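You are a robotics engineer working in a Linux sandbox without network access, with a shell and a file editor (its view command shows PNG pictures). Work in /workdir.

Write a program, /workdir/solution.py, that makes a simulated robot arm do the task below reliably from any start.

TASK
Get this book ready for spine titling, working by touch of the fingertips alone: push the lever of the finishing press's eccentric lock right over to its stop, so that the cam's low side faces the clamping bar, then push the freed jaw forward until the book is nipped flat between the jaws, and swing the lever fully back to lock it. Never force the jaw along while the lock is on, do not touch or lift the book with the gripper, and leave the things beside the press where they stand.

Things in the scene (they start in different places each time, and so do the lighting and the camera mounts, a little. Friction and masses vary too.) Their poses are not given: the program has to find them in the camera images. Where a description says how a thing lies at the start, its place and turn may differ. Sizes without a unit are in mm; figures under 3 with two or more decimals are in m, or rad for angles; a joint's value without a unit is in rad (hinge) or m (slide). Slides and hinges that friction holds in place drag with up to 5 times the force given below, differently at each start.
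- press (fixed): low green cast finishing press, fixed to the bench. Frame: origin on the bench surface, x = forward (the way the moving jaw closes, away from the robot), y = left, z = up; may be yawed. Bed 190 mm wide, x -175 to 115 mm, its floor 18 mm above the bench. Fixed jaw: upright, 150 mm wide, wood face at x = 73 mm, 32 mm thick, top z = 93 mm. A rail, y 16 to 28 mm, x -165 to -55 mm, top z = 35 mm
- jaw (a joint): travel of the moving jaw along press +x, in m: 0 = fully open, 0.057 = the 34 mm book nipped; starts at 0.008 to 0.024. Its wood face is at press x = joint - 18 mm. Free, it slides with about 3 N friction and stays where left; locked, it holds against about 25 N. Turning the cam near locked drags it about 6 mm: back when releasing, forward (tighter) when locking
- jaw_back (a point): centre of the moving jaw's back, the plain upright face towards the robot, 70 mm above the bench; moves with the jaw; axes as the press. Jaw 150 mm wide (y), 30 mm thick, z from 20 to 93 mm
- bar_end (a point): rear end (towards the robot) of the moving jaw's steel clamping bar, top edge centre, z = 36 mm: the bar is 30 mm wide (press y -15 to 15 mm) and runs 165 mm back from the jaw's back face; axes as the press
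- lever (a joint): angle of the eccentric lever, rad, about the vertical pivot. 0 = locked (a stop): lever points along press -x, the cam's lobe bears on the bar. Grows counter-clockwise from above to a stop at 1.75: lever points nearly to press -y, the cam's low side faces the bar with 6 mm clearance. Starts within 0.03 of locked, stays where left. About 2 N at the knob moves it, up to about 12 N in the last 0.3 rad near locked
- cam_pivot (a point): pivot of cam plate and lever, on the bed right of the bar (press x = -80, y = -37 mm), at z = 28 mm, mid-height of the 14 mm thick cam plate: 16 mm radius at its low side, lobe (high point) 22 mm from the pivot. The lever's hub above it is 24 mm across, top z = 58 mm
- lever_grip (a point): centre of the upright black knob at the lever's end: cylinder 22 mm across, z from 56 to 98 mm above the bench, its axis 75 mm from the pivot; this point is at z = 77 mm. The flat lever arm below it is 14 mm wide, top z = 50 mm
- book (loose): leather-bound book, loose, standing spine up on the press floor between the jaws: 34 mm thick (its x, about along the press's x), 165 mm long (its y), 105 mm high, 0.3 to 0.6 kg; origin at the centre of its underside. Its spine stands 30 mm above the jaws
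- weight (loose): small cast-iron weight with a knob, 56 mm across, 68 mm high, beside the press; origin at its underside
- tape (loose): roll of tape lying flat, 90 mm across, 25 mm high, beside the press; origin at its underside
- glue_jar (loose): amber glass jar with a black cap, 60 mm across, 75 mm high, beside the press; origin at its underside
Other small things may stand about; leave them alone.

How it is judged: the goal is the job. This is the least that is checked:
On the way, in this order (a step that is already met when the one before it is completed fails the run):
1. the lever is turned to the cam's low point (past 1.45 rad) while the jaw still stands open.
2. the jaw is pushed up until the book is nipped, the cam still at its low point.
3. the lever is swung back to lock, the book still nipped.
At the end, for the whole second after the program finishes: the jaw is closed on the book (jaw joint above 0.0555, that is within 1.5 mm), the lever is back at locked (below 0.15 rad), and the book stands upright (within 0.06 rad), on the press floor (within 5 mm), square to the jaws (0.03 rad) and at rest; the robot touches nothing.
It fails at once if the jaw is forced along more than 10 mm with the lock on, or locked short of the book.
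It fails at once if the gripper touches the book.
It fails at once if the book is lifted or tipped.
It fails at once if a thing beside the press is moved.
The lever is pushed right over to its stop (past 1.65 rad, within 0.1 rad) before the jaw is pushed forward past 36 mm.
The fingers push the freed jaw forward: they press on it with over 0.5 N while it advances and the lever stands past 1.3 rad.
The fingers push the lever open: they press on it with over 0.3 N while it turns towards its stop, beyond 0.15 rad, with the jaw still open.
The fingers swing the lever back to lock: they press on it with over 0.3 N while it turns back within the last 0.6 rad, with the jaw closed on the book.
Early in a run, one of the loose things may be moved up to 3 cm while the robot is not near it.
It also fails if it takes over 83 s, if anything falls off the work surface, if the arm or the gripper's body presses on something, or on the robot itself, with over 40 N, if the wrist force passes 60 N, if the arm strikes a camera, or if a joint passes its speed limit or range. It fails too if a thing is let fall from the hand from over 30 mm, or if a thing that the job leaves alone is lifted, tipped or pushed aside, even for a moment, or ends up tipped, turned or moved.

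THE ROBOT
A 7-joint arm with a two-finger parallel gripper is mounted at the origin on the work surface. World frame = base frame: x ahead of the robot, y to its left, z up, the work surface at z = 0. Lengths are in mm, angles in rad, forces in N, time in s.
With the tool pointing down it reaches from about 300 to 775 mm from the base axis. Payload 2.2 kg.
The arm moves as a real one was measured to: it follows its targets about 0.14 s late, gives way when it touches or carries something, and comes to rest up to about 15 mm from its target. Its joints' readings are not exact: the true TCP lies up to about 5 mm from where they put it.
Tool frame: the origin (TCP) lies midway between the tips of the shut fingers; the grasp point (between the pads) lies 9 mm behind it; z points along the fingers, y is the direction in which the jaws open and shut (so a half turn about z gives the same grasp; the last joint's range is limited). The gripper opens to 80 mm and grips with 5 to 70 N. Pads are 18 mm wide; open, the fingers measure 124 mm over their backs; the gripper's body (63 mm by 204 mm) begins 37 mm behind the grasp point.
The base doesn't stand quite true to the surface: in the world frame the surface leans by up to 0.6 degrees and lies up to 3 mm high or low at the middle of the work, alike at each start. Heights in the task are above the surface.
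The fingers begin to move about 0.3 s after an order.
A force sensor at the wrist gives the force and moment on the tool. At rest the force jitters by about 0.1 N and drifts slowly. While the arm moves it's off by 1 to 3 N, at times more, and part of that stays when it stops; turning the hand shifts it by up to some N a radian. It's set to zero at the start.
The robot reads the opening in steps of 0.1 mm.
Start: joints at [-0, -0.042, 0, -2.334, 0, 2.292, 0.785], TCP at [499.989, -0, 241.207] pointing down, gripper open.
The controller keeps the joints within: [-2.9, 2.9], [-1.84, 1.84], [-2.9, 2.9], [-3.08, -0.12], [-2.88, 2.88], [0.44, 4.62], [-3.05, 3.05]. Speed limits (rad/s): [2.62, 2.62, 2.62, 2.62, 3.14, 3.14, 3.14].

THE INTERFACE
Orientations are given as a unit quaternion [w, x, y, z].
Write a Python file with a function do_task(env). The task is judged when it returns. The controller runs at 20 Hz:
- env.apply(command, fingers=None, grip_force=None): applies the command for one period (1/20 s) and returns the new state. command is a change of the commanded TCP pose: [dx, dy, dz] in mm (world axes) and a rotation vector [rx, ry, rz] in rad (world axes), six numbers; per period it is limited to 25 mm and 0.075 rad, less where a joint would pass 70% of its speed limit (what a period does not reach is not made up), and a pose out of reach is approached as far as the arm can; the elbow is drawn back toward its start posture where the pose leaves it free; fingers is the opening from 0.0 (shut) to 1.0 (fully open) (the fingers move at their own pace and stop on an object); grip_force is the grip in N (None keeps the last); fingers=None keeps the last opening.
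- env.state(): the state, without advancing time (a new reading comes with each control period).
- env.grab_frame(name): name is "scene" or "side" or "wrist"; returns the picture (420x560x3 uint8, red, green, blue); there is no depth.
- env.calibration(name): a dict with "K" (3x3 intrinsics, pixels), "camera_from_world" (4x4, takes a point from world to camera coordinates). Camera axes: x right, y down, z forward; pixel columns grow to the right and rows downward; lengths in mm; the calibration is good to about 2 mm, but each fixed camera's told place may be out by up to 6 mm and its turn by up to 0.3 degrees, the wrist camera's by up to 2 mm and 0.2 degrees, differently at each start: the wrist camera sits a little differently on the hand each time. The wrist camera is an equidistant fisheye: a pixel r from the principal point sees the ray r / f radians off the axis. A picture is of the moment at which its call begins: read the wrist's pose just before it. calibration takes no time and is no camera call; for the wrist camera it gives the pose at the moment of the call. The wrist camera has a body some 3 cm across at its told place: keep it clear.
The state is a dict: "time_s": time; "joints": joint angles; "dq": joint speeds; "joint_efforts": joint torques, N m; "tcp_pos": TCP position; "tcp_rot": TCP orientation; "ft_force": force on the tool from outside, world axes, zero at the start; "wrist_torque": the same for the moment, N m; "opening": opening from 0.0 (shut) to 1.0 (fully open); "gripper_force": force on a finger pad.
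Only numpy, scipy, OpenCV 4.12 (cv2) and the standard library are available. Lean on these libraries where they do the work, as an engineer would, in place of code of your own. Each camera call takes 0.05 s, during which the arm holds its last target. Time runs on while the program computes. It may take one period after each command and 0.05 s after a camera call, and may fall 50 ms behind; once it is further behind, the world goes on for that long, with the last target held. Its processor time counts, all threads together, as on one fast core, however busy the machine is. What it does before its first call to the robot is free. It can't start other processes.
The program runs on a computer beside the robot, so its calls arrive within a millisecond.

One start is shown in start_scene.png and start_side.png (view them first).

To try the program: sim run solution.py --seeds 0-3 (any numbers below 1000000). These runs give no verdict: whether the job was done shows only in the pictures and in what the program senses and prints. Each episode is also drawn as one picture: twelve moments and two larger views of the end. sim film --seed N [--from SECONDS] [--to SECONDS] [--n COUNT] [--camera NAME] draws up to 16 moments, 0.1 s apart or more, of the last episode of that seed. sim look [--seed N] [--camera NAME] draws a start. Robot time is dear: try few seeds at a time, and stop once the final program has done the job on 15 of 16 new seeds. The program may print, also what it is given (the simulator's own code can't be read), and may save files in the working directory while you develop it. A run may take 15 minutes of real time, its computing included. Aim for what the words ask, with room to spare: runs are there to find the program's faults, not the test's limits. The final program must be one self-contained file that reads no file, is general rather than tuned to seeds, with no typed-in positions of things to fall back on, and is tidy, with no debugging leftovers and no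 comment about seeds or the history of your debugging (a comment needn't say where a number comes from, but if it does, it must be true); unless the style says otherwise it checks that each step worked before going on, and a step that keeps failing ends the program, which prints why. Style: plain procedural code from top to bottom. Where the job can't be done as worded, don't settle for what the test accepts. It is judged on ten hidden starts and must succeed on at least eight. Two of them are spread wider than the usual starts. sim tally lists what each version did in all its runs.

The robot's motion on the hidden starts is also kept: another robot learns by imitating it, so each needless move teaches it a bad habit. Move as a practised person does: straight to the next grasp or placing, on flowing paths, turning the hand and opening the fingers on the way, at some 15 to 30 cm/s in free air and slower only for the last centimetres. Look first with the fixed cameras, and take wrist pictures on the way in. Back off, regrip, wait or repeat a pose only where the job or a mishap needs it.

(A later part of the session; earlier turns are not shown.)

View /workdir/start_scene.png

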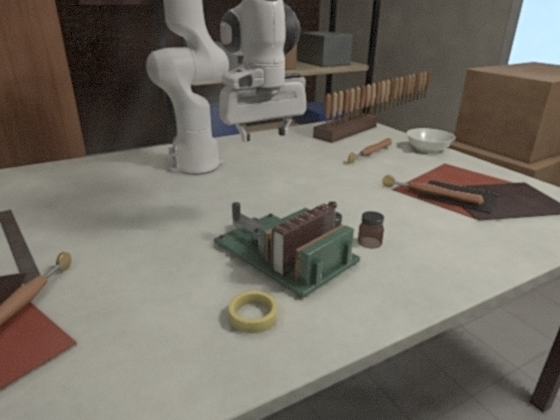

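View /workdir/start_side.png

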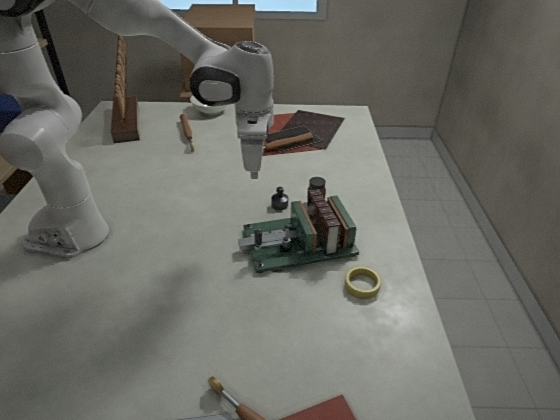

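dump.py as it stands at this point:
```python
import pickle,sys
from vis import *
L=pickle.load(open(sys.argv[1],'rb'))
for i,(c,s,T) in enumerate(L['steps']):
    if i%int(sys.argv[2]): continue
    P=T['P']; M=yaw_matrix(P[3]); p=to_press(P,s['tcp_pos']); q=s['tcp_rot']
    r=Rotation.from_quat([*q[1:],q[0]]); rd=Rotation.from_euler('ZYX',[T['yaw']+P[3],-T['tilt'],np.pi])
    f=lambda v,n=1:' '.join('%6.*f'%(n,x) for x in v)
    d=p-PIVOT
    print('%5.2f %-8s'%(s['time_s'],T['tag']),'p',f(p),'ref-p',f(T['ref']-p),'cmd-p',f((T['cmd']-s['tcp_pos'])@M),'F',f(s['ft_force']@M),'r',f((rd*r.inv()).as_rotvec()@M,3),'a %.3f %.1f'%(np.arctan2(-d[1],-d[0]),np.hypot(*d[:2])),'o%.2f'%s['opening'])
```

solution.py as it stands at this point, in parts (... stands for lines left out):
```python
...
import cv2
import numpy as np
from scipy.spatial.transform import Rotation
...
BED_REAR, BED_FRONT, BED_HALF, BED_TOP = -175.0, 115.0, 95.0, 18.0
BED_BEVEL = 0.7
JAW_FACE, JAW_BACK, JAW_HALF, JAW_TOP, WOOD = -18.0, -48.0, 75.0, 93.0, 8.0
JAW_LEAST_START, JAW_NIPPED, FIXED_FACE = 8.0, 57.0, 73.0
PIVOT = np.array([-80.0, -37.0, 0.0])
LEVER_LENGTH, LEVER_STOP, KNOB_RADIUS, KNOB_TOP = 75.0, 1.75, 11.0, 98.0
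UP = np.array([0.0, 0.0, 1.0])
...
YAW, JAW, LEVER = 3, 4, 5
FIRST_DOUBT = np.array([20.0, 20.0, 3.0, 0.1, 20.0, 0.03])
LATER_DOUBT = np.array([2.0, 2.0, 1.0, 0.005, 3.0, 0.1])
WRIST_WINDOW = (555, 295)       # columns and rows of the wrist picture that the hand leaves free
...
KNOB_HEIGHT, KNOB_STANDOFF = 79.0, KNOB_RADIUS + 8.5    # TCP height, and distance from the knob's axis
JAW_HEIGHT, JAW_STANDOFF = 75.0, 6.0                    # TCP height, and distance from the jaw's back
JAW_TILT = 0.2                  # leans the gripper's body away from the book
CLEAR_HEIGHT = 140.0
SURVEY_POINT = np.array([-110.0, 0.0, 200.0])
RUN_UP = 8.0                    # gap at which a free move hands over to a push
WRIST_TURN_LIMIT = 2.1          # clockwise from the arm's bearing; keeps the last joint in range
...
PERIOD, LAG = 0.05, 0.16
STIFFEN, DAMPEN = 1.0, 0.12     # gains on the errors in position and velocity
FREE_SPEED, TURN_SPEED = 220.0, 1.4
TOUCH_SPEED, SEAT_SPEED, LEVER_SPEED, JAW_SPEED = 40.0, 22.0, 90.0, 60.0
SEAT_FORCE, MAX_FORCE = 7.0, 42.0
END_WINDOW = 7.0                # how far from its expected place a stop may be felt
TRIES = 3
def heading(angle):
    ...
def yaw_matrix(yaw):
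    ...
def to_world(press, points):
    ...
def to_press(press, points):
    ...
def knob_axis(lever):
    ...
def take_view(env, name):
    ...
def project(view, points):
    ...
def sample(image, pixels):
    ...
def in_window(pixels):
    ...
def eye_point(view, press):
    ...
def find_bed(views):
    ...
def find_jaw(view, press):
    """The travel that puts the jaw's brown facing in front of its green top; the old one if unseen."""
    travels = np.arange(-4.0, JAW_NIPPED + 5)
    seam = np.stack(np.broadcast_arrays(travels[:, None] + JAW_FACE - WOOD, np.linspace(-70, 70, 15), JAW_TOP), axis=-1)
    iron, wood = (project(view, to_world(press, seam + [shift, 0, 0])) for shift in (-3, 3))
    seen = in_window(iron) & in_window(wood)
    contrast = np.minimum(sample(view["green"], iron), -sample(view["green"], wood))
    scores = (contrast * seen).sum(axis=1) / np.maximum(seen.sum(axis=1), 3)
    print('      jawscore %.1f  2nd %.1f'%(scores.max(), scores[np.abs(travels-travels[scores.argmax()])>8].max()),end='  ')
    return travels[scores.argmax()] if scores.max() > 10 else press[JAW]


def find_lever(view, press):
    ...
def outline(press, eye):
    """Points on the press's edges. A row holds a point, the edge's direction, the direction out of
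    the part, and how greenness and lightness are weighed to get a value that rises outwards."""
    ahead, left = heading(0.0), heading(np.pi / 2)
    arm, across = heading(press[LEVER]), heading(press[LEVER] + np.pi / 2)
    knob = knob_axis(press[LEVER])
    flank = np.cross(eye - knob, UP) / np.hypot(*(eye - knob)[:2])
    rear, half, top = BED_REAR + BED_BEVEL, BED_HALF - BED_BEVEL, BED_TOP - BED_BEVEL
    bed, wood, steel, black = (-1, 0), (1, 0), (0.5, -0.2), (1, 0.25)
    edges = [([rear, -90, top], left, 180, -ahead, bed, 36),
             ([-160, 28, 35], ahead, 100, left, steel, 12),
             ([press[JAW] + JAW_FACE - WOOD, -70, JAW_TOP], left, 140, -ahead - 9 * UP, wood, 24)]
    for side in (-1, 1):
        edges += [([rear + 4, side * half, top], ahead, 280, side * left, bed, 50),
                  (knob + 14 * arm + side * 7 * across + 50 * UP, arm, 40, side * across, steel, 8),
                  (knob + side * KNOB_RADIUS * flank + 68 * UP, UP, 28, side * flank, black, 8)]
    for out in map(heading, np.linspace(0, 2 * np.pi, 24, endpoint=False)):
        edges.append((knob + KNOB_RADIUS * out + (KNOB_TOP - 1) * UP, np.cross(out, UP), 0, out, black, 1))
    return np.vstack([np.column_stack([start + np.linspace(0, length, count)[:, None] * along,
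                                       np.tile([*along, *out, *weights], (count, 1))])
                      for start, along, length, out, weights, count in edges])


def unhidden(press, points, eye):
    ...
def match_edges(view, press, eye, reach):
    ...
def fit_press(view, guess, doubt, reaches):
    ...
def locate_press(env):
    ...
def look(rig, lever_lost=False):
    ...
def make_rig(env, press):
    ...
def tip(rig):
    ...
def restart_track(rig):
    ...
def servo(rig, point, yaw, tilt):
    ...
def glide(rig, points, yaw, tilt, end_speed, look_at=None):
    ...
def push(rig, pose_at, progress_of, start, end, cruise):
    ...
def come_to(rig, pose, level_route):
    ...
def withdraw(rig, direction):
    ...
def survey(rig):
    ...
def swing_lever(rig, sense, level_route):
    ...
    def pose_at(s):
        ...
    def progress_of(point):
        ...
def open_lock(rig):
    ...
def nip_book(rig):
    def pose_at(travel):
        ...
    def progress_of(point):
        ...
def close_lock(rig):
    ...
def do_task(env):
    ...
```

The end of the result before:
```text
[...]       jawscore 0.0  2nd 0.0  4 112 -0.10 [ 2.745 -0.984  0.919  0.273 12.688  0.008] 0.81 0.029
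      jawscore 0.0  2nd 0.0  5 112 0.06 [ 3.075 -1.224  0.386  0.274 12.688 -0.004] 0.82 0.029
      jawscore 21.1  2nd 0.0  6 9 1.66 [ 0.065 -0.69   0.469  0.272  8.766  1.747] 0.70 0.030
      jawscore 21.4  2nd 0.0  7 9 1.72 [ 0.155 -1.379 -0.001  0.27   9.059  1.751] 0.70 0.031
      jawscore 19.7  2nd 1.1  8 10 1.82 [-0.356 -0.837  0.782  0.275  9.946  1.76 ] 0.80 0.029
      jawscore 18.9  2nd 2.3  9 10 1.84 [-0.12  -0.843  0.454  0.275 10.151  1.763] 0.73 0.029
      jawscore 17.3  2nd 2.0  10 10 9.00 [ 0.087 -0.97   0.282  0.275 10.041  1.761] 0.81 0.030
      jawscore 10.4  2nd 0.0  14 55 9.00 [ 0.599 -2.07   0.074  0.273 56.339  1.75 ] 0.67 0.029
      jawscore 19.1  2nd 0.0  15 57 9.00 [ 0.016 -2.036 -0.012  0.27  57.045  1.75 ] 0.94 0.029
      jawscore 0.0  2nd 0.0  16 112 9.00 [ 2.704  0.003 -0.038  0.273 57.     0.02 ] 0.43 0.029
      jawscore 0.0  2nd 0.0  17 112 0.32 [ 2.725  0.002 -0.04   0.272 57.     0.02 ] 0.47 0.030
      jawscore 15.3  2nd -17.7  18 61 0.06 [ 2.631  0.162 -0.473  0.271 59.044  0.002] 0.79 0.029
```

```bash
cd /workdir; python3 - <<'E'
s=open('solution.py').read()
def rep(a,b):
    global s
    assert s.count(a)==1,a
    s=s.replace(a,b)
a=s.index("    print('      jawscore"); b=s.index("\n",a)+1; s=s[:a]+s[b:]
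rep("scores.max() > 10 else","scores.max() > 8 else")
rep('''    for out in map(heading, np.linspace(0, 2 * np.pi, 24, endpoint=False)):
        edges.append((knob + KNOB_RADIUS * out + (KNOB_TOP - 1) * UP, np.cross(out, UP), 0, out, black, 1))
    return np.vstack([np.column_stack([start + np.linspace(0, length, count)[:, None] * along,
                                       np.tile([*along, *out, *weights], (count, 1))])
                      for start, along, length, out, weights, count in edges])
''','''    lines = [np.hstack([start + np.linspace(0, length, count)[:, None] * along,
                        np.tile([*along, *out, *weights], (count, 1))])
             for start, along, length, out, weights, count in edges]
    spokes = np.array([heading(angle) for angle in np.linspace(0, 2 * np.pi, 24, endpoint=False)])
    rim = np.hstack([knob + KNOB_RADIUS * spokes + (KNOB_TOP - 1) * UP, np.cross(spokes, UP), spokes,
                     np.tile(black, (len(spokes), 1))])
    return np.vstack([*lines, rim])
''')
open('solution.py','w').write(s)
E
cat > hooks.py <<'E'

TRACE={}
import sys as _sys
_servo=servo
def servo(rig,point,yaw,tilt):
    TRACE.update(ref=np.array(point),yaw=yaw,tilt=tilt,P=rig['press'].copy(),tag=_sys._getframe(1).f_code.co_name,cmd=rig['position'].copy())
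    _servo(rig,point,yaw,tilt)
_look=look
def look(rig,**k):
    b=rig['press'].copy(); _look(rig,**k); a=rig['press']
    print('look t=%.2f'%rig['state']['time_s'],np.round(a,3).tolist(),'d',np.round(to_press(b,a[:3]),1),'REJECTED' if (a==b).all() else '')
_push=push
def push(rig,pose_at,progress_of,start,end,cruise):
    r=_push(rig,pose_at,progress_of,start,end,cruise)
    print('push t=%.2f'%rig['state']['time_s'],r,'end err %.1f'%(progress_of(tip(rig))-end),'lat',np.round(tip(rig)-pose_at(progress_of(tip(rig)))[0],1),'F %.1f'%np.linalg.norm(rig['state']['ft_force']))
    return r
E
cat > dev.sh <<'E'
cat solution.py hooks.py $2 logwrap.py > dev.py; sim run dev.py --seeds $1
E
sh dev.sh 2-3
```

```text
seed 2: ran (14.15 s)
  peaks (forces smoothed over 0.04 s; joint_speed as a share of its limit): {'wrist_N': 27.75, 'joint_speed': 0.44}
  printed:
    look t=1.15 [637.971, -72.699, -4.117, -0.248, 16.779, 0.006] d [ 0.2  1.6 -0.5] 
    push t=4.80 True end err 1.6 lat [ 0.1 -0.7  0.6] F 18.6
    look t=4.85 [637.891, -72.421, -3.566, -0.248, 13.244, 1.723] d [-0.1  0.3  0.6] 
    push t=7.80 True end err 0.6 lat [-0.  -0.9  1.8] F 21.0
    push t=12.00 True end err 0.2 lat [ 1.  -0.  -4.9] F 27.4
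    look t=12.75 [638.631, -71.709, -3.486, -0.247, 57.0, -0.026] d [0.5 0.9 0.1] 
    The book is nipped and the press is locked.
    data/run_74958.pkl
seed 3: ran (13.55 s)
  peaks (forces smoothed over 0.04 s; joint_speed as a share of its limit): {'wrist_N': 25.08, 'joint_speed': 0.42}
  printed:
    look t=1.05 [616.095, -71.318, -2.478, 0.052, 9.053, -0.005] d [ 0.2  0.6 -0.4] 
    push t=4.40 True end err -0.2 lat [ 0.2 -0.9  1.7] F 14.2
    look t=4.45 [616.069, -71.326, -1.946, 0.052, 3.904, 1.738] d [-0.  -0.   0.5] 
    push t=7.30 True end err -1.2 lat [ 0.  -0.6  1.4] F 11.8
    push t=11.40 True end err 0.7 lat [-1.1  0.  -4.9] F 25.1
    look t=12.15 [615.757, -71.039, -1.922, 0.052, 55.805, -0.005] d [-0.3  0.3  0. ] 
    The book is nipped and the press is locked.
    data/run_3060.pkl
seed 2 drawn, picture: /workdir/pics/film_12_2.png
seed 3 drawn, picture: /workdir/pics/film_12_3.png
2 run
```

View /workdir/pics/film_12_3.png

```bash
cd /workdir; cat > dump.py <<'E'
import pickle,sys
from solution import *
L=pickle.load(open(sys.argv[1],'rb')); S=L['steps']
for i,(c,s,T) in enumerate(S):
    if i%int(sys.argv[2]) or i<3: continue
    P=T['P']; M=yaw_matrix(P[3]); p=to_press(P,s['tcp_pos'])
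    r=Rotation.from_quat(s['tcp_rot'],scalar_first=True).as_euler('ZYX')
    f=lambda v,n=0:' '.join('%5.*f'%(n,x) for x in v)
    v=(s['tcp_pos']-S[i-1][1]['tcp_pos'])/(s['time_s']-S[i-1][1]['time_s'])
    print('%5.2f %-5s'%(s['time_s'],T['tag']),f(p,1),'| e',f(S[i-2][2]['ref']-p),'| v %3.0f'%np.linalg.norm(v),'| c',f(c[:3]@M),'| F',f(s['ft_force']@M),'| %.2f %.2f'%(r[0]-P[3],-r[1]),'o%.1f'%s['opening'])
E
python3 dump.py data/run_74958.pkl 1
```

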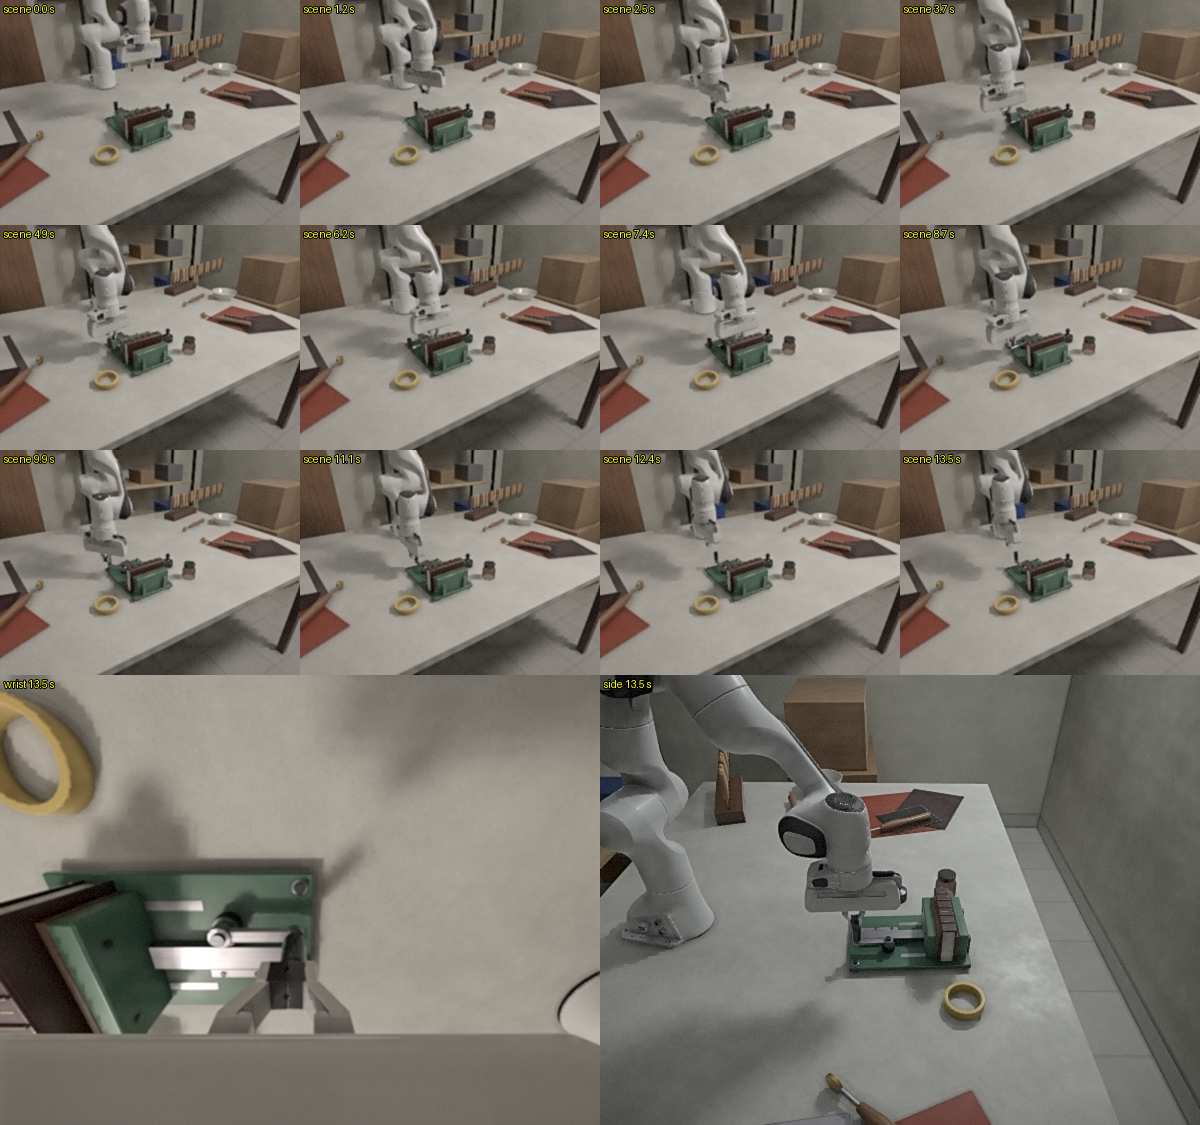

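```text
 0.35 glide -151.6  38.6 243.9 | e     0    -1    -1 | v   8 | c    -0    -2    -4 | F    -0    -0     0 | 0.23 -0.00 o1.0
 0.40 glide -152.0  38.3 242.9 | e     1    -1    -2 | v  22 | c     0    -2    -5 | F    -0     0    -0 | 0.21 -0.00 o1.0
 0.45 glide -152.4  37.6 241.1 | e     1    -2    -3 | v  40 | c     1    -2    -5 | F     1    -0    -0 | 0.18 -0.01 o1.0
 0.50 glide -152.5  36.4 238.2 | e     1    -2    -4 | v  63 | c    -0    -2    -5 | F     0    -0     1 | 0.14 -0.01 o1.0
 0.55 glide -152.6  34.8 234.1 | e     1    -2    -4 | v  87 | c    -1    -2    -5 | F     0     1     2 | 0.09 -0.00 o0.9
 0.60 glide -152.7  32.8 229.1 | e     1    -2    -4 | v 108 | c    -1    -2    -6 | F    -1     0     1 | 0.04 -0.01 o0.9
 0.65 glide -153.0  30.8 223.3 | e     1    -2    -4 | v 122 | c    -0    -2    -7 | F    -1     1     1 | -0.03 -0.01 o0.8
 0.70 glide -153.3  28.9 217.0 | e     1    -2    -4 | v 133 | c     0    -2    -8 | F     1     0     1 | -0.09 -0.01 o0.7
 0.75 glide -153.7  26.9 210.2 | e     1    -2    -5 | v 142 | c     0    -3    -8 | F     0    -1    -0 | -0.16 -0.01 o0.7
 0.80 glide -153.9  24.8 202.9 | e     1    -2    -5 | v 152 | c    -0    -2    -9 | F    -1    -1     3 | -0.22 -0.01 o0.6
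 0.85 glide -154.1  22.5 195.1 | e     1    -2    -5 | v 162 | c    -0    -2    -8 | F     0    -1     1 | -0.29 -0.01 o0.6
 0.90 glide -154.4  20.2 187.0 | e     1    -2    -5 | v 170 | c    -0    -1    -7 | F     1    -2     1 | -0.36 -0.01 o0.5
 0.95 glide -154.7  18.1 178.7 | e     1    -1    -4 | v 170 | c     0    -1    -7 | F    -1    -1     0 | -0.43 -0.00 o0.4
 1.00 glide -155.0  16.3 170.7 | e     1    -1    -4 | v 164 | c     0    -1    -7 | F    -0    -0     1 | -0.50 -0.00 o0.4
 1.05 glide -155.2  14.7 163.1 | e     1    -1    -4 | v 157 | c    -0    -2    -8 | F    -0    -1     0 | -0.56 -0.00 o0.3
 1.10 glide -155.2  13.1 155.7 | e     1    -1    -5 | v 151 | c    -0    -2    -8 | F    -0    -1     1 | -0.63 -0.00 o0.2
 1.20 glide -155.4   7.8 142.1 | e     1     3     2 | v 144 | c    -1     0   -14 | F    -2    -2    -0 | -0.75 -0.00 o0.1
 1.25 glide -155.3   6.4 135.5 | e     1     3     1 | v 133 | c     0    -1    -6 | F    -1    -2    -0 | -0.80 -0.00 o0.1
 1.30 glide -155.2   5.2 128.7 | e     1     1    -5 | v 139 | c    -1     2    -6 | F     0    -3    -0 | -0.86 0.00 o0.0
 1.35 glide -155.4   4.2 121.8 | e     1     1    -4 | v 140 | c     0     0    -4 | F    -2    -2    -2 | -0.92 0.00 o0.0
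 1.40 glide -155.6   3.6 115.1 | e     1     1    -3 | v 134 | c     0    -4    -2 | F     1    -2    -2 | -0.99 0.00 o0.0
 1.45 glide -155.8   3.0 109.0 | e     1     0    -2 | v 122 | c     0    -3    -3 | F    -1     0    -2 | -1.06 0.00 o0.0
 1.50 glide -156.1   2.0 103.7 | e     1     0    -2 | v 108 | c     0    -2    -4 | F    -0    -1    -1 | -1.13 0.00 o0.0
 1.55 glide -156.1   0.5  99.3 | e     1     1    -2 | v  94 | c     0    -0    -4 | F    -1    -0    -1 | -1.21 0.00 o0.0
 1.60 glide -156.1  -1.1  95.4 | e     1     1    -2 | v  84 | c    -0     0    -4 | F    -1     0    -1 | -1.28 0.00 o0.0
 1.65 glide -156.0  -2.4  91.9 | e     1     1    -2 | v  75 | c    -0    -1    -4 | F    -2    -1    -0 | -1.35 0.01 o0.0
 1.70 glide -156.0  -3.3  88.5 | e     1     1    -2 | v  69 | c    -0    -2    -2 | F    -1    -1    -1 | -1.40 0.01 o0.0
 1.75 glide -156.1  -4.0  85.3 | e     1     0    -2 | v  65 | c     0    -3    -1 | F    -1    -1    -0 | -1.45 0.01 o0.0
 1.80 glide -156.3  -5.1  82.5 | e     1    -1    -1 | v  61 | c     0    -3     0 | F    -2    -0    -0 | -1.48 0.01 o0.0
 1.85 push  -156.3  -6.8  80.2 | e     1    -1    -1 | v  58 | c     2    -2     1 | F    -1     0    -1 | -1.51 0.01 o0.0
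 1.90 push  -156.2  -9.3  78.7 | e     1    -0     0 | v  57 | c    -1    -1     1 | F    -2    -1     1 | -1.54 0.01 o0.0
 1.95 push  -156.0 -11.9  78.0 | e     3     0     1 | v  54 | c    -1    -0     1 | F    -3    -1    -0 | -1.56 0.01 o0.0
 2.00 push  -155.7 -13.8  78.1 | e     2     0     1 | v  39 | c     4    -1    -0 | F    -2    -1     0 | -1.57 0.01 o0.0
 2.05 push  -155.4 -14.8  78.2 | e     1    -1     1 | v  21 | c    -5    -4    -1 | F    -1    -1     0 | -1.57 0.01 o0.0
 2.10 push  -155.2 -15.5  78.2 | e     0    -2     1 | v  15 | c    -2    -5    -0 | F    -1    -0    -0 | -1.57 0.01 o0.0
 2.15 push  -155.1 -16.9  78.2 | e    -0    -3     1 | v  27 | c    -0    -4     0 | F    -2    -0    -0 | -1.55 0.01 o0.0
 2.20 push  -155.0 -19.2  78.0 | e    -1    -2     1 | v  47 | c    -1    -1     0 | F    -2     0    -0 | -1.54 0.01 o0.0
 2.25 push  -155.3 -20.7  77.8 | e    -1    -3     1 | v  29 | c    -0     0     1 | F    -5     5     5 | -1.53 0.01 o0.0
 2.30 push  -155.4 -20.6  77.9 | e    -1    -5     1 | v   3 | c     1    -5     0 | F    -3     4     4 | -1.51 0.01 o0.0
 2.35 push  -155.5 -20.8  77.8 | e    -1    -7     1 | v   4 | c    -0    -8    -0 | F    -6     7     6 | -1.48 0.00 o0.0
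 2.40 push  -155.7 -21.3  77.9 | e    -1    -9     1 | v  12 | c    -0    -5     0 | F    -6     8     4 | -1.46 0.00 o0.0
 2.45 push  -156.0 -22.9  77.9 | e    -0   -10     1 | v  33 | c     1    -4    -0 | F    -6     8     5 | -1.45 0.00 o0.0
 2.50 push  -156.3 -25.7  77.9 | e     0   -10     1 | v  56 | c     2    -1     0 | F    -6     7     5 | -1.43 -0.00 o0.0
 2.55 push  -156.5 -29.1  77.9 | e     1    -9     1 | v  68 | c     1    -0    -0 | F    -8     6     6 | -1.42 -0.00 o0.0
 2.60 push  -156.5 -32.3  77.9 | e     1    -8     1 | v  65 | c     0    -2     0 | F    -7     6     5 | -1.39 -0.00 o0.0
 2.65 push  -156.5 -35.3  77.7 | e     1    -9     1 | v  59 | c     1    -5     0 | F    -6     5     3 | -1.36 -0.01 o0.0
 2.70 push  -156.3 -38.7  77.6 | e     1    -9     1 | v  69 | c     1    -6     0 | F    -6     3     2 | -1.31 -0.01 o0.0
 2.75 push  -155.9 -43.4  77.5 | e     1    -9     1 | v  93 | c     1    -5     0 | F    -5     4     2 | -1.26 -0.01 o0.0
 2.80 push  -155.3 -48.9  77.5 | e     2    -7     1 | v 112 | c     2    -2    -0 | F    -2     3    -1 | -1.21 -0.01 o0.0
 2.85 push  -154.2 -54.4  77.8 | e     2    -6     1 | v 112 | c     2    -1    -0 | F    -1     4    -2 | -1.15 -0.01 o0.0
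 2.90 push  -153.3 -59.2  78.1 | e     3    -6     1 | v  96 | c     2    -3    -1 | F    -2     4    -2 | -1.09 -0.01 o0.0
 2.95 push  -152.5 -63.0  78.3 | e     4    -6     1 | v  79 | c     4    -5    -0 | F    -1     3    -2 | -1.02 -0.01 o0.0
 3.00 push  -151.5 -66.5  78.5 | e     5    -7     0 | v  73 | c     4    -6    -0 | F    -1     3    -2 | -0.96 -0.01 o0.0
 3.05 push  -150.0 -70.2  78.6 | e     5    -7     0 | v  80 | c     4    -5    -0 | F    -1     3    -2 | -0.90 -0.01 o0.0
 3.10 push  -147.8 -74.3  78.6 | e     6    -7     0 | v  93 | c     3    -3     0 | F    -2     4    -2 | -0.84 -0.01 o0.0
 3.15 push  -145.1 -78.6  78.6 | e     6    -6     0 | v 102 | c     3    -1     0 | F    -2     3    -1 | -0.79 -0.01 o0.0
 3.20 push  -142.2 -82.7  78.6 | e     6    -5     0 | v  99 | c     3    -1    -0 | F    -3     2    -0 | -0.73 -0.01 o0.0
 3.25 push  -139.5 -86.2  78.6 | e     7    -5     0 | v  89 | c     4    -3     0 | F    -4     2    -0 | -0.68 -0.01 o0.0
 3.30 push  -136.9 -89.3  78.7 | e     7    -5     0 | v  81 | c     5    -3    -0 | F    -3     1    -0 | -0.62 -0.01 o0.0
 3.35 push  -134.2 -92.3  78.7 | e     8    -5     0 | v  80 | c     5    -3    -0 | F    -3     1     0 | -0.56 -0.01 o0.0
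 3.40 push  -131.1 -95.3  78.8 | e     9    -5     0 | v  86 | c     5    -2    -0 | F    -4     1    -0 | -0.50 -0.01 o0.0
 3.45 push  -127.5 -98.2  78.8 | e     9    -4     0 | v  93 | c     4    -1    -0 | F    -5     2    -0 | -0.44 -0.01 o0.0
 3.50 push  -123.6 -101.0  78.9 | e     9    -3     0 | v  96 | c     4    -0    -0 | F    -5     1     0 | -0.39 -0.01 o0.0
 3.55 push  -119.6 -103.6  78.9 | e     9    -3     0 | v  96 | c     4    -1    -0 | F    -4     1     0 | -0.33 -0.01 o0.0
 3.60 push  -115.5 -105.9  78.9 | e     9    -2     0 | v  93 | c     4    -1    -0 | F    -5    -1     1 | -0.27 -0.01 o0.0
 3.65 push  -111.5 -107.9  79.0 | e    10    -2     0 | v  90 | c     4    -1    -0 | F    -4    -2     0 | -0.22 -0.01 o0.0
 3.70 push  -107.5 -109.6  79.0 | e    10    -1    -0 | v  88 | c     4     0    -0 | F    -4    -2     1 | -0.16 -0.01 o0.0
 3.75 push  -103.4 -111.1  79.1 | e    10    -1    -0 | v  86 | c     3     0    -0 | F    -5    -1     1 | -0.11 -0.01 o0.0
 3.80 push  -99.5 -112.2  79.1 | e     9     0    -0 | v  83 | c     0     0    -0 | F    -4    -1     2 | -0.07 -0.01 o0.0
 3.85 push  -95.9 -113.0  79.1 | e     8     1    -0 | v  74 | c     0     1     0 | F    -5    -2     3 | -0.03 -0.01 o0.0
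 3.90 push  -92.8 -113.6  79.1 | e     7     1    -0 | v  61 | c     0    -0     0 | F    -4    -2     2 | 0.01 -0.01 o0.0
 3.95 push  -90.6 -114.0  79.1 | e     7     1    -0 | v  46 | c     1    -0    -0 | F    -3    -2     2 | 0.04 -0.01 o0.0
 4.00 push  -88.9 -114.3  79.1 | e     6     1    -0 | v  33 | c     1    -0    -0 | F    -3    -1     1 | 0.07 -0.00 o0.0
 4.05 push  -87.7 -114.5  79.1 | e     6     2    -0 | v  25 | c     1    -0     0 | F    -2    -3     0 | 0.10 -0.00 o0.0
 4.10 push  -86.7 -114.7  79.1 | e     6     2    -0 | v  21 | c     1     0    -0 | F    -4    -3     1 | 0.12 -0.00 o0.0
 4.15 push  -85.6 -114.8  79.1 | e     6     2    -0 | v  20 | c     2     0    -0 | F    -4    -3     1 | 0.13 -0.00 o0.0
 4.20 push  -84.6 -114.9  79.1 | e     7     2    -0 | v  21 | c     1     0    -0 | F    -4    -2     1 | 0.14 -0.00 o0.0
 4.25 push  -84.2 -115.0  79.1 | e     7     2    -0 | v   8 | c     1     1    -0 | F    -8    -2     5 | 0.15 -0.01 o0.0
 4.30 push  -84.2 -114.9  79.2 | e     8     2    -0 | v   4 | c     3     1     0 | F    -6    -3     0 | 0.15 -0.01 o0.0
 4.35 push  -84.1 -115.0  79.2 | e     9     3    -0 | v   3 | c     3     0    -1 | F    -9    -2     4 | 0.15 -0.01 o0.0
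 4.40 push  -84.1 -115.0  79.3 | e    10     3    -0 | v   1 | c     2     1     1 | F   -10    -2     3 | 0.16 -0.02 o0.0
 4.45 push  -84.0 -115.0  79.3 | e    11     3    -0 | v   2 | c     2     0    -0 | F   -11    -2     3 | 0.16 -0.02 o0.0
 4.50 push  -84.0 -115.0  79.3 | e    12     3    -0 | v   1 | c     2     0    -0 | F   -13    -2     5 | 0.16 -0.02 o0.0
 4.55 push  -84.0 -115.0  79.4 | e    13     3    -0 | v   1 | c     2     1     0 | F   -14    -3     4 | 0.16 -0.03 o0.0
 4.60 push  -84.0 -115.0  79.5 | e    15     4    -0 | v   1 | c     2     0    -0 | F   -15    -4     5 | 0.16 -0.03 o0.0
 4.65 push  -83.9 -115.0  79.5 | e    16     4    -1 | v   1 | c     2     0    -0 | F   -16    -4     6 | 0.16 -0.04 o0.0
 4.70 push  -83.9 -115.0  79.6 | e    17     4    -1 | v   1 | c     2     0    -0 | F   -17    -4     6 | 0.16 -0.04 o0.0
 4.75 push  -83.9 -115.0  79.6 | e    18     4    -1 | v   1 | c     2     0    -0 | F   -18    -4     6 | 0.16 -0.05 o0.0
 4.80 push  -84.0 -115.0  79.6 | e    19     5    -1 | v   3 | c   -19    -5     1 | F   -17    -3     7 | 0.16 -0.05 o0.0
 4.90 glide -84.3 -115.4  78.8 | e    20     5     0 | v   5 | c   -20    -4     1 | F   -12    -2     9 | 0.16 -0.05 o0.0
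 4.95 glide -84.6 -115.5  78.6 | e     1     1     1 | v   8 | c    -2     1     0 | F    -7    -1     6 | 0.16 -0.05 o0.0
 5.00 glide -84.6 -115.4  78.2 | e    -0     0     1 | v   7 | c    -3     4     0 | F    -4    -2     3 | 0.17 -0.04 o0.0
 5.05 glide -84.7 -115.1  77.5 | e    -2     1     1 | v  17 | c    -3     4     0 | F    -2    -1     1 | 0.17 -0.02 o0.0
 5.10 glide -84.9 -113.8  76.2 | e    -4     3     3 | v  37 | c    -5     9     2 | F     1    -2    -1 | 0.17 -0.01 o0.0
 5.15 glide -85.6 -110.8  74.5 | e    -5     5     4 | v  69 | c    -3    12     3 | F    -0    -3    -0 | 0.17 0.00 o0.0
 5.20 glide -87.1 -105.5  73.1 | e    -5     7     6 | v 115 | c     1    12     2 | F     1    -2    -2 | 0.17 0.01 o0.0
 5.25 glide -88.8 -97.4  72.6 | e    -4     7     6 | v 164 | c     3     9     1 | F     0    -1    -0 | 0.16 0.02 o0.0
 5.30 glide -89.8 -87.2  73.0 | e    -4     6     6 | v 206 | c     3     7    -2 | F    -1    -1    -2 | 0.15 0.04 o0.0
 5.35 glide -89.8 -75.8  74.0 | e    -3     5     4 | v 230 | c     2     7    -3 | F    -0     0    -1 | 0.14 0.05 o0.0
 5.40 glide -89.2 -64.2  75.2 | e    -3     3     3 | v 232 | c     1     6    -3 | F    -1     2     0 | 0.14 0.06 o0.0
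 5.45 glide -88.3 -53.6  75.7 | e    -2     2     2 | v 214 | c     2     7    -2 | F    -0    -0     0 | 0.13 0.07 o0.0
 5.50 glide -87.6 -44.3  75.9 | e    -1     2     2 | v 185 | c     4     9     0 | F    -2    -0    -0 | 0.12 0.08 o0.0
 5.55 glide -86.7 -36.2  76.4 | e     0     3     1 | v 163 | c     7    11    -0 | F    -2     0     0 | 0.11 0.10 o0.0
 5.60 glide -85.1 -28.6  77.2 | e     2     3     0 | v 157 | c     7     8    -2 | F    -1     1     1 | 0.10 0.11 o0.0
 5.65 glide -83.3 -21.0  78.0 | e     4     3    -1 | v 157 | c     6     4    -2 | F    -1     0    -0 | 0.08 0.12 o0.0
 5.70 glide -80.7 -13.8  78.6 | e     5     2    -2 | v 153 | c     7     1    -2 | F    -0     1     0 | 0.07 0.13 o0.0
 5.75 glide -77.3  -7.7  78.8 | e     6     0    -3 | v 140 | c     6    -1    -1 | F     0     0     0 | 0.06 0.14 o0.0
 5.80 glide -73.1  -3.4  78.6 | e     7    -1    -3 | v 121 | c     4    -0     0 | F    -0     1     0 | 0.05 0.15 o0.0
 5.85 glide -68.4  -1.1  77.9 | e     7    -1    -2 | v 105 | c     3     1     1 | F    -1    -0     1 | 0.04 0.16 o0.0
 5.90 glide -63.9  -0.3  77.0 | e     6    -0    -2 | v  94 | c     2     2     1 | F     1    -1     0 | 0.03 0.17 o0.0
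 5.95 glide -59.8  -0.4  76.1 | e     6     0    -1 | v  84 | c     1     2     1 | F    -0    -1    -0 | 0.03 0.18 o0.0
 6.00 push  -56.4  -0.7  75.3 | e     5     1    -0 | v  70 | c     2     1     1 | F    -0    -1    -0 | 0.02 0.18 o0.0
 6.05 push  -53.5  -0.7  75.0 | e     5     1     0 | v  58 | c     2    -0     0 | F    -1    -0     1 | 0.02 0.18 o0.0
 6.10 push  -50.9  -0.5  75.1 | e     4     0    -0 | v  52 | c     1    -1    -1 | F    -0    -0    -0 | 0.02 0.19 o0.0
 6.15 push  -48.7  -0.3  75.5 | e     4     0    -1 | v  45 | c     1    -1    -1 | F    -0     0     0 | 0.02 0.19 o0.0
 6.20 push  -46.9  -0.4  75.9 | e     4     0    -1 | v  38 | c     3    -0    -1 | F    -0     0     0 | 0.02 0.19 o0.0
 6.25 push  -45.1  -0.6  76.0 | e     4     1    -1 | v  35 | c     3     1    -0 | F    -0    -1     0 | 0.01 0.19 o0.0
 6.30 push  -43.3  -0.9  76.1 | e     5     1    -1 | v  38 | c     3     1     0 | F     0    -0     0 | 0.01 0.20 o0.0
 6.35 push  -41.1  -0.9  76.1 | e     4     1    -1 | v  44 | c     2     0     0 | F    -1     1     0 | 0.01 0.20 o0.0
 6.40 push  -39.9  -0.9  75.7 | e     5     1    -1 | v  25 | c     1    -0     0 | F   -10    -1     8 | 0.01 0.20 o0.0
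 6.45 push  -39.9  -0.9  75.7 | e     7     1    -1 | v   1 | c     5    -0     1 | F    -9    -1     6 | 0.01 0.19 o0.0
 6.50 push  -39.8  -1.0  75.9 | e     9     1    -1 | v   4 | c     7    -0    -1 | F   -10    -0     4 | 0.01 0.19 o0.0
 6.55 push  -39.7  -1.0  75.9 | e    11     1    -1 | v   2 | c     4     0    -1 | F   -13    -0     6 | 0.01 0.18 o0.0
< truncated lines 124-125 >
...14     1    -1 | v  20 | c     3     0    -0 | F   -14    -1     4 | 0.01 0.17 o0.0
 6.70 push  -36.6  -0.9  76.2 | e    14     1    -1 | v  35 | c     2    -0     0 | F   -13    -1     4 | 0.01 0.17 o0.0
 6.75 push  -34.3  -0.9  76.2 | e    14     1    -1 | v  46 | c     1    -0     0 | F   -13    -1     5 | 0.01 0.17 o0.0
 6.80 push  -31.7  -0.9  76.2 | e    14     1    -1 | v  51 | c     2     0    -0 | F   -12    -0     5 | 0.01 0.17 o0.0
 6.85 push  -29.1  -0.9  76.2 | e    14     1    -1 | v  52 | c     2     0     0 | F   -12    -1     6 | 0.01 0.17 o0.0
 6.90 push  -26.6  -0.9  76.2 | e    15     1    -1 | v  51 | c     3    -0    -0 | F   -13    -1     6 | 0.01 0.17 o0.0
 6.95 push  -24.0  -0.9  76.3 | e    15     1    -1 | v  51 | c     4     0    -0 | F   -13    -1     5 | 0.01 0.17 o0.0
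 7.00 push  -21.3  -0.9  76.3 | e    15     1    -1 | v  54 | c     4    -0    -0 | F   -13    -1     5 | 0.01 0.17 o0.0
 7.05 push  -18.4  -0.9  76.4 | e    15     1    -1 | v  58 | c     3     0    -0 | F   -15    -1     6 | 0.01 0.17 o0.0
 7.10 push  -15.6  -0.9  76.4 | e    16     1    -1 | v  56 | c     2    -0    -0 | F   -14    -1     6 | 0.01 0.17 o0.0
 7.15 push  -12.9  -0.9  76.5 | e    16     1    -1 | v  55 | c     3    -0    -0 | F   -14    -1     7 | 0.01 0.16 o0.0
 7.20 push  -10.2  -0.9  76.5 | e    16     1    -1 | v  55 | c     3     0     0 | F   -14    -2     6 | 0.01 0.16 o0.0
 7.25 push   -7.5  -0.9  76.5 | e    16     1    -2 | v  54 | c     2    -0    -0 | F   -15    -2     6 | 0.01 0.16 o0.0
 7.30 push   -4.8  -0.9  76.6 | e    15     1    -2 | v  53 | c     0    -0    -0 | F   -14    -2     7 | 0.01 0.16 o0.0
 7.35 push   -2.4  -0.9  76.6 | e    15     1    -2 | v  48 | c     0    -0     0 | F   -15    -2     6 | 0.01 0.16 o0.0
 7.40 push   -0.4  -0.9  76.6 | e    14     1    -2 | v  41 | c     0    -0    -0 | F   -14    -2     6 | 0.00 0.16 o0.0
 7.45 push    1.3  -0.9  76.6 | e    13     1    -2 | v  32 | c     1    -0     0 | F   -14    -2     7 | 0.00 0.17 o0.0
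 7.50 push    2.5  -0.9  76.6 | e    13     1    -2 | v  24 | c     1     0    -0 | F   -14    -1     7 | 0.00 0.17 o0.0
 7.55 push    3.4  -0.9  76.6 | e    14     1    -2 | v  18 | c     2    -0    -0 | F   -14    -2     7 | 0.00 0.17 o0.0
 7.60 push    3.7  -0.9  76.6 | e    14     1    -2 | v   6 | c     2    -0    -0 | F   -18    -1     9 | 0.00 0.16 o0.0
 7.65 push    3.7  -0.9  76.7 | e    15     1    -2 | v   2 | c     3     0     0 | F   -18    -1     8 | 0.00 0.16 o0.0
 7.70 push    3.7  -0.9  76.8 | e    17     1    -2 | v   2 | c     3    -0    -0 | F   -19    -1     8 | 0.00 0.16 o0.0
 7.75 push    3.7  -0.9  76.8 | e    18     1    -2 | v   1 | c     2     0    -0 | F   -21    -1     9 | 0.00 0.15 o0.0
 7.80 push    3.6  -0.9  76.8 | e    19     1    -2 | v   2 | c   -20    -1     2 | F   -19    -1     8 | 0.00 0.15 o0.0
 7.85 glide   3.4  -0.9  76.6 | e    20     1    -2 | v   7 | c   -20    -1     2 | F   -14    -2     9 | 0.00 0.15 o0.0
 7.90 glide   3.1  -0.9  76.5 | e     1    -0     0 | v   6 | c    -2    -1     1 | F    -7    -2     5 | 0.00 0.15 o0.0
 7.95 glide   3.0  -0.9  76.2 | e    -0    -0     1 | v   7 | c    -2    -4    -0 | F    -3    -0     3 | 0.00 0.16 o0.0
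 8.00 glide   2.4  -1.3  75.3 | e    -2    -1     2 | v  23 | c    -5    -6     1 | F     0     0     1 | 0.00 0.17 o0.0
 8.05 glide   1.0  -2.7  73.7 | e    -4    -3     3 | v  51 | c    -6   -10     3 | F    -0     1     1 | 0.01 0.17 o0.0
 8.10 glide  -1.1  -6.0  72.1 | e    -4    -6     5 | v  85 | c    -2   -14     3 | F     1     2     1 | 0.02 0.16 o0.0
 8.15 glide  -3.0 -12.2  71.2 | e    -4    -7     6 | v 130 | c     0   -13     2 | F    -0     1     0 | 0.03 0.16 o0.0
 8.20 glide  -4.4 -21.7  71.3 | e    -4    -7     6 | v 193 | c    -1    -9    -1 | F    -0     1     0 | 0.04 0.15 o0.0
 8.25 glide  -5.6 -33.8  72.2 | e    -5    -5     5 | v 244 | c    -2    -6    -2 | F     0     1    -0 | 0.05 0.14 o0.0
 8.30 glide  -6.9 -46.7  73.4 | e    -5    -2     4 | v 260 | c    -2    -3    -2 | F    -1    -0     1 | 0.05 0.13 o0.0
 8.35 glide  -8.4 -58.5  74.3 | e    -5    -0     4 | v 239 | c    -2    -4    -1 | F     0    -1     0 | 0.06 0.12 o0.0
 8.40 glide -10.3 -68.2  74.6 | e    -4     0     4 | v 199 | c    -2    -9     0 | F     1    -1     0 | 0.07 0.11 o0.0
 8.45 glide -12.7 -76.2  74.4 | e    -4    -1     4 | v 166 | c    -2   -11     1 | F     2    -2    -0 | 0.08 0.09 o0.0
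 8.50 glide -15.4 -83.4  73.9 | e    -3    -2     5 | v 154 | c    -2    -9     2 | F     1    -1    -0 | 0.09 0.08 o0.0
 8.55 glide -18.2 -90.6  73.6 | e    -3    -1     5 | v 156 | c    -3    -5     1 | F     1     1    -1 | 0.10 0.07 o0.0
 8.60 glide -21.1 -97.8  73.7 | e    -4     0     5 | v 153 | c    -4    -0     0 | F     1    -1    -1 | 0.11 0.05 o0.0
 8.65 glide -23.8 -103.8  74.1 | e    -5     2     5 | v 133 | c    -5     2    -1 | F     0    -2    -0 | 0.12 0.04 o0.0
 8.70 glide -26.3 -107.8  74.6 | e    -6     3     4 | v  94 | c    -6     1    -1 | F     1    -2     0 | 0.13 0.03 o0.0
 8.75 glide -28.9 -109.4  74.9 | e    -7     3     4 | v  62 | c    -5    -1    -1 | F     1    -1    -0 | 0.13 0.02 o0.0
 8.80 push  -31.9 -109.1  74.7 | e    -7     3     4 | v  61 | c    -3     0     0 | F     1    -1     1 | 0.14 0.01 o0.0
 8.85 push  -35.5 -107.4  74.1 | e    -6     0     5 | v  80 | c     0    -5     1 | F    -0    -1     0 | 0.16 0.01 o0.0
 8.90 push  -39.0 -105.6  73.7 | e    -5     1     5 | v  79 | c     2    -6     1 | F    -0     1     0 | 0.20 0.00 o0.0
 8.95 push  -41.4 -105.1  73.9 | e    -5    -0     5 | v  49 | c    -1     5     0 | F    -1     0    -1 | 0.21 0.00 o0.0
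 9.00 push  -42.8 -105.9  74.5 | e    -5    -0     5 | v  35 | c    -3    -4    -2 | F    -1     0     0 | 0.21 0.00 o0.0
 9.05 push  -44.1 -106.8  75.1 | e    -5    -0     4 | v  33 | c    -4     0    -2 | F     0    -0     1 | 0.21 0.00 o0.0
 9.10 push  -45.9 -107.7  75.2 | e    -6    -0     4 | v  40 | c    -3    -0    -0 | F     4     2    -1 | 0.20 -0.00 o0.0
 9.15 push  -47.2 -108.1  75.2 | e    -6    -1     4 | v  27 | c    -1    -0     1 | F     5    -0    -2 | 0.19 -0.00 o0.0
 9.20 push  -48.2 -108.6  75.2 | e    -7    -1     4 | v  22 | c    -4    -1     0 | F     4     1    -2 | 0.17 0.00 o0.0
 9.25 push  -49.4 -109.1  75.2 | e    -8    -1     4 | v  26 | c    -4    -0     0 | F     4     1    -1 | 0.15 0.00 o0.0
 9.30 push  -50.9 -109.7  75.1 | e    -8    -1     4 | v  34 | c    -2    -0     0 | F     5     0    -0 | 0.14 0.00 o0.0
 9.35 push  -53.0 -110.3  75.1 | e    -8    -0     4 | v  42 | c    -2     0    -0 | F     5     1     0 | 0.12 0.00 o0.0
 9.40 push  -55.2 -110.9  75.1 | e    -8    -0     4 | v  47 | c    -2     0     0 | F     4     1    -0 | 0.10 0.00 o0.0
 9.45 push  -57.5 -111.5  75.1 | e    -8     0     4 | v  48 | c    -2    -0    -0 | F     4     1    -1 | 0.08 0.00 o0.0
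 9.50 push  -59.8 -112.1  75.1 | e    -8     0     4 | v  47 | c    -4    -0     0 | F     4    -0    -1 | 0.05 0.00 o0.0
 9.55 push  -62.1 -112.7  75.0 | e    -9     0     4 | v  48 | c    -5    -0     0 | F     5     0    -1 | 0.01 0.00 o0.0
 9.60 push  -64.8 -113.2  75.0 | e    -9     0     4 | v  54 | c    -5     0     0 | F     5    -1    -1 | -0.03 0.00 o0.0
 9.65 push  -67.8 -113.7  75.0 | e   -10     1     4 | v  62 | c    -5     1     0 | F     6    -1     0 | -0.07 0.00 o0.0
 9.70 push  -71.4 -114.1  75.0 | e   -10     1     4 | v  73 | c    -5     1     0 | F     6    -2     0 | -0.12 0.00 o0.0
 9.75 push  -75.6 -114.3  74.9 | e   -11     2     4 | v  82 | c    -4     1     0 | F     5    -2    -1 | -0.17 0.00 o0.0
 9.80 push  -80.0 -114.2  74.9 | e   -11     2     4 | v  89 | c    -4     2     0 | F     5    -3    -1 | -0.22 0.00 o0.0
 9.85 push  -84.6 -113.9  74.9 | e   -10     3     4 | v  93 | c    -4     2     0 | F     4    -2    -1 | -0.27 0.00 o0.0
 9.90 push  -89.3 -113.3  74.8 | e   -10     3     4 | v  95 | c    -4     2     0 | F     4    -3    -1 | -0.32 0.00 o0.0
 9.95 push  -94.0 -112.4  74.8 | e   -10     4     4 | v  95 | c    -4     2     0 | F     3    -4    -1 | -0.38 0.00 o0.0
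10.00 push  -98.6 -111.3  74.7 | e   -10     4     4 | v  94 | c    -4     2     0 | F     2    -3     1 | -0.44 0.00 o0.0
10.05 push  -103.0 -110.0  74.7 | e    -9     5     4 | v  93 | c    -4     3     0 | F     3    -4     1 | -0.50 0.00 o0.0
10.10 push  -107.3 -108.4  74.6 | e    -9     5     4 | v  92 | c    -4     3     0 | F     3    -5    -1 | -0.56 0.00 o0.0
10.15 push  -111.6 -106.5  74.6 | e    -9     5     4 | v  93 | c    -3     3     0 | F     2    -5    -1 | -0.62 0.00 o0.0
10.20 push  -115.8 -104.4  74.6 | e    -8     6     4 | v  94 | c    -3     3     0 | F     1    -7    -1 | -0.68 0.00 o0.0
10.25 push  -119.8 -101.9  74.5 | e    -8     6     4 | v  95 | c    -3     3     0 | F     2    -7    -0 | -0.74 0.00 o0.0
10.30 push  -123.8 -99.2  74.5 | e    -7     6     5 | v  96 | c    -2     3     0 | F     2    -6    -2 | -0.81 0.01 o0.0
10.35 push  -127.6 -96.3  74.5 | e    -7     7     5 | v  96 | c    -2     4     0 | F     1    -6    -1 | -0.87 0.01 o0.0
10.40 push  -131.2 -93.2  74.4 | e    -6     7     5 | v  95 | c    -2     4     0 | F    -1    -6    -1 | -0.93 0.01 o0.0
10.45 push  -134.5 -89.8  74.4 | e    -6     7     5 | v  95 | c    -2     4     0 | F    -1    -6    -0 | -0.99 0.01 o0.0
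10.50 push  -137.7 -86.3  74.4 | e    -5     7     5 | v  95 | c    -2     4     0 | F    -1    -6     0 | -1.06 0.01 o0.0
10.55 push  -140.7 -82.5  74.3 | e    -5     7     5 | v  96 | c    -1     4     0 | F    -1    -5    -1 | -1.12 0.01 o0.0
10.60 push  -143.4 -78.6  74.3 | e    -4     7     5 | v  96 | c    -1     3     0 | F    -1    -5    -1 | -1.18 0.01 o0.0
10.65 push  -145.8 -74.7  74.3 | e    -4     7     5 | v  92 | c    -0     3     0 | F    -0    -7    -2 | -1.24 0.01 o0.0
10.70 push  -147.5 -71.9  74.2 | e    -4     8     5 | v  65 | c    -1     2     0 | F    -0    -8    -2 | -1.29 0.01 o0.0
10.75 push  -148.4 -70.7  74.2 | e    -4    10     5 | v  30 | c    -1     4     0 | F     0   -10    -1 | -1.34 0.02 o0.0
10.80 push  -148.9 -70.3  74.2 | e    -4    11     5 | v  13 | c    -1     7    -0 | F    -1   -12    -0 | -1.38 0.02 o0.0
10.85 push  -149.4 -69.4  74.2 | e    -4    13     5 | v  20 | c    -1     5    -0 | F    -1   -14     0 | -1.41 0.02 o0.0
10.90 push  -150.1 -68.0  74.2 | e    -3    13     5 | v  32 | c     1     2     0 | F    -1   -13     1 | -1.43 0.02 o0.0
10.95 push  -150.7 -66.5  74.2 | e    -3    14     5 | v  32 | c     1     1     0 | F    -1   -14     0 | -1.44 0.02 o0.0
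11.00 push  -151.2 -65.2  74.2 | e    -3    15     5 | v  27 | c     0     2    -0 | F    -2   -14     0 | -1.46 0.02 o0.0
11.05 push  -151.6 -64.3  74.2 | e    -3    15     5 | v  21 | c    -0     2     0 | F    -2   -12     1 | -1.47 0.02 o0.0
11.10 push  -151.9 -63.3  74.1 | e    -3    16     5 | v  21 | c    -0     2     0 | F    -2   -13     1 | -1.49 0.02 o0.0
11.15 push  -152.3 -62.2  74.2 | e    -2    16     5 | v  23 | c     0     1     0 | F    -2   -12     1 | -1.50 0.02 o0.0
11.20 push  -152.6 -61.0  74.2 | e    -2    16     5 | v  24 | c     0     1    -0 | F    -2   -12     1 | -1.51 0.02 o0.0
11.25 push  -152.9 -59.8  74.1 | e    -2    16     5 | v  24 | c     0     1    -0 | F    -3   -13     1 | -1.52 0.02 o0.0
11.30 push  -153.3 -58.9  74.1 | e    -2    16     5 | v  21 | c     0     1     0 | F    -2   -12     2 | -1.53 0.02 o0.0
11.35 push  -153.5 -57.9  74.1 | e    -1    16     5 | v  20 | c     0     2     0 | F    -4   -17     1 | -1.54 0.02 o0.0
11.40 push  -153.6 -57.0  74.2 | e    -1    16     5 | v  17 | c    -0     1    -0 | F    -4   -15    -0 | -1.55 0.02 o0.0
11.45 push  -153.8 -56.6  74.1 | e    -1    17     5 | v  10 | c    -0     2    -0 | F    -3   -17     2 | -1.56 0.02 o0.0
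11.50 push  -153.8 -56.6  74.2 | e    -1    18     5 | v   1 | c     1     3     1 | F    -4   -17     1 | -1.57 0.02 o0.0
11.55 push  -153.8 -56.5  74.2 | e    -1    19     5 | v   1 | c    -1     3    -0 | F    -5   -20     2 | -1.57 0.02 o0.0
11.60 push  -153.9 -56.5  74.1 | e    -1    20     5 | v   1 | c     0     2     0 | F    -5   -21     2 | -1.57 0.02 o0.0
11.65 push  -153.9 -56.5  74.2 | e    -1    21     5 | v   1 | c     0     2     0 | F    -5   -22     2 | -1.58 0.02 o0.0
11.70 push  -153.9 -56.4  74.2 | e    -1    22     5 | v   1 | c     0     2    -0 | F    -5   -22     3 | -1.58 0.02 o0.0
11.75 push  -153.9 -56.4  74.2 | e    -1    23     5 | v   1 | c    -0     2     0 | F    -5   -24     3 | -1.58 0.02 o0.0
11.80 push  -154.0 -56.3  74.2 | e    -1    25     5 | v   1 | c     0     2    -0 | F    -6   -25     3 | -1.58 0.02 o0.0
11.85 push  -154.0 -56.3  74.2 | e    -1    26     5 | v   1 | c     0     2     0 | F    -6   -26     4 | -1.59 0.02 o0.0
11.90 push  -154.0 -56.2  74.2 | e    -1    27     5 | v   1 | c    -0     2    -0 | F    -6   -27     4 | -1.59 0.02 o0.0
11.95 push  -154.0 -56.2  74.2 | e    -1    28     5 | v   1 | c    -0     2    -0 | F    -6   -28     4 | -1.59 0.02 o0.0
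12.00 push  -154.0 -56.3  74.1 | e    -1    29     5 | v   2 | c     1   -20    -3 | F    -6   -26     4 | -1.59 0.03 o0.0
12.05 glide -154.1 -56.7  74.1 | e    -1    30     5 | v   8 | c     1   -20    -3 | F    -5   -17     4 | -1.59 0.03 o0.0
12.10 glide -154.1 -57.1  74.0 | e     0     1     0 | v   9 | c     1   -20    -3 | F    -4    -7     4 | -1.59 0.02 o0.0
12.15 glide -153.8 -57.7  73.9 | e    -0     0     0 | v  12 | c     0    -6     3 | F    -2    -1     0 | -1.59 0.02 o0.0
12.20 glide -153.4 -58.6  73.9 | e    -1    -2     0 | v  21 | c    -1    -5     7 | F    -1    -0     0 | -1.58 0.02 o0.0
12.25 glide -153.1 -60.8  74.0 | e    -1    -4     3 | v  44 | c    -1    -6     9 | F    -1    -0    -1 | -1.58 0.02 o0.0
12.30 glide -152.3 -64.4  75.2 | e    -2    -3     9 | v  77 | c     0    -2    15 | F    -2    -0    -1 | -1.58 0.02 o0.0
12.35 glide -151.2 -68.4  78.5 | e    -3     1    14 | v 107 | c    -2     7    19 | F    -1    -1    -1 | -1.58 0.01 o0.0
12.40 glide -150.5 -71.0  85.0 | e    -4     3    16 | v 140 | c    -2     8    15 | F    -2    -1    -1 | -1.58 0.01 o0.0
12.45 glide -150.1 -71.0  94.9 | e    -4     3    15 | v 199 | c     1     0     2 | F    -1    -2    -1 | -1.58 0.01 o0.0
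12.50 glide -149.4 -68.9 107.1 | e    -5     1    11 | v 248 | c     0    -6    -4 | F    -1    -3    -0 | -1.58 0.00 o0.0
12.55 glide -148.4 -66.5 119.2 | e    -6    -2     6 | v 246 | c    -1    -7    -7 | F    -0    -1     1 | -1.57 -0.00 o0.0
12.60 glide -147.9 -65.6 128.5 | e    -6    -3     2 | v 188 | c    -2    -3    -4 | F    -1    -1     2 | -1.57 -0.01 o0.0
12.65 glide -148.7 -66.3 133.8 | e    -5    -2     1 | v 108 | c     1     3     2 | F    -1    -1     3 | -1.57 -0.01 o0.0
12.70 glide -150.6 -67.7 135.6 | e    -3    -1     2 | v  59 | c     4     4     6 | F    -2    -2     2 | -1.58 -0.01 o0.0
```

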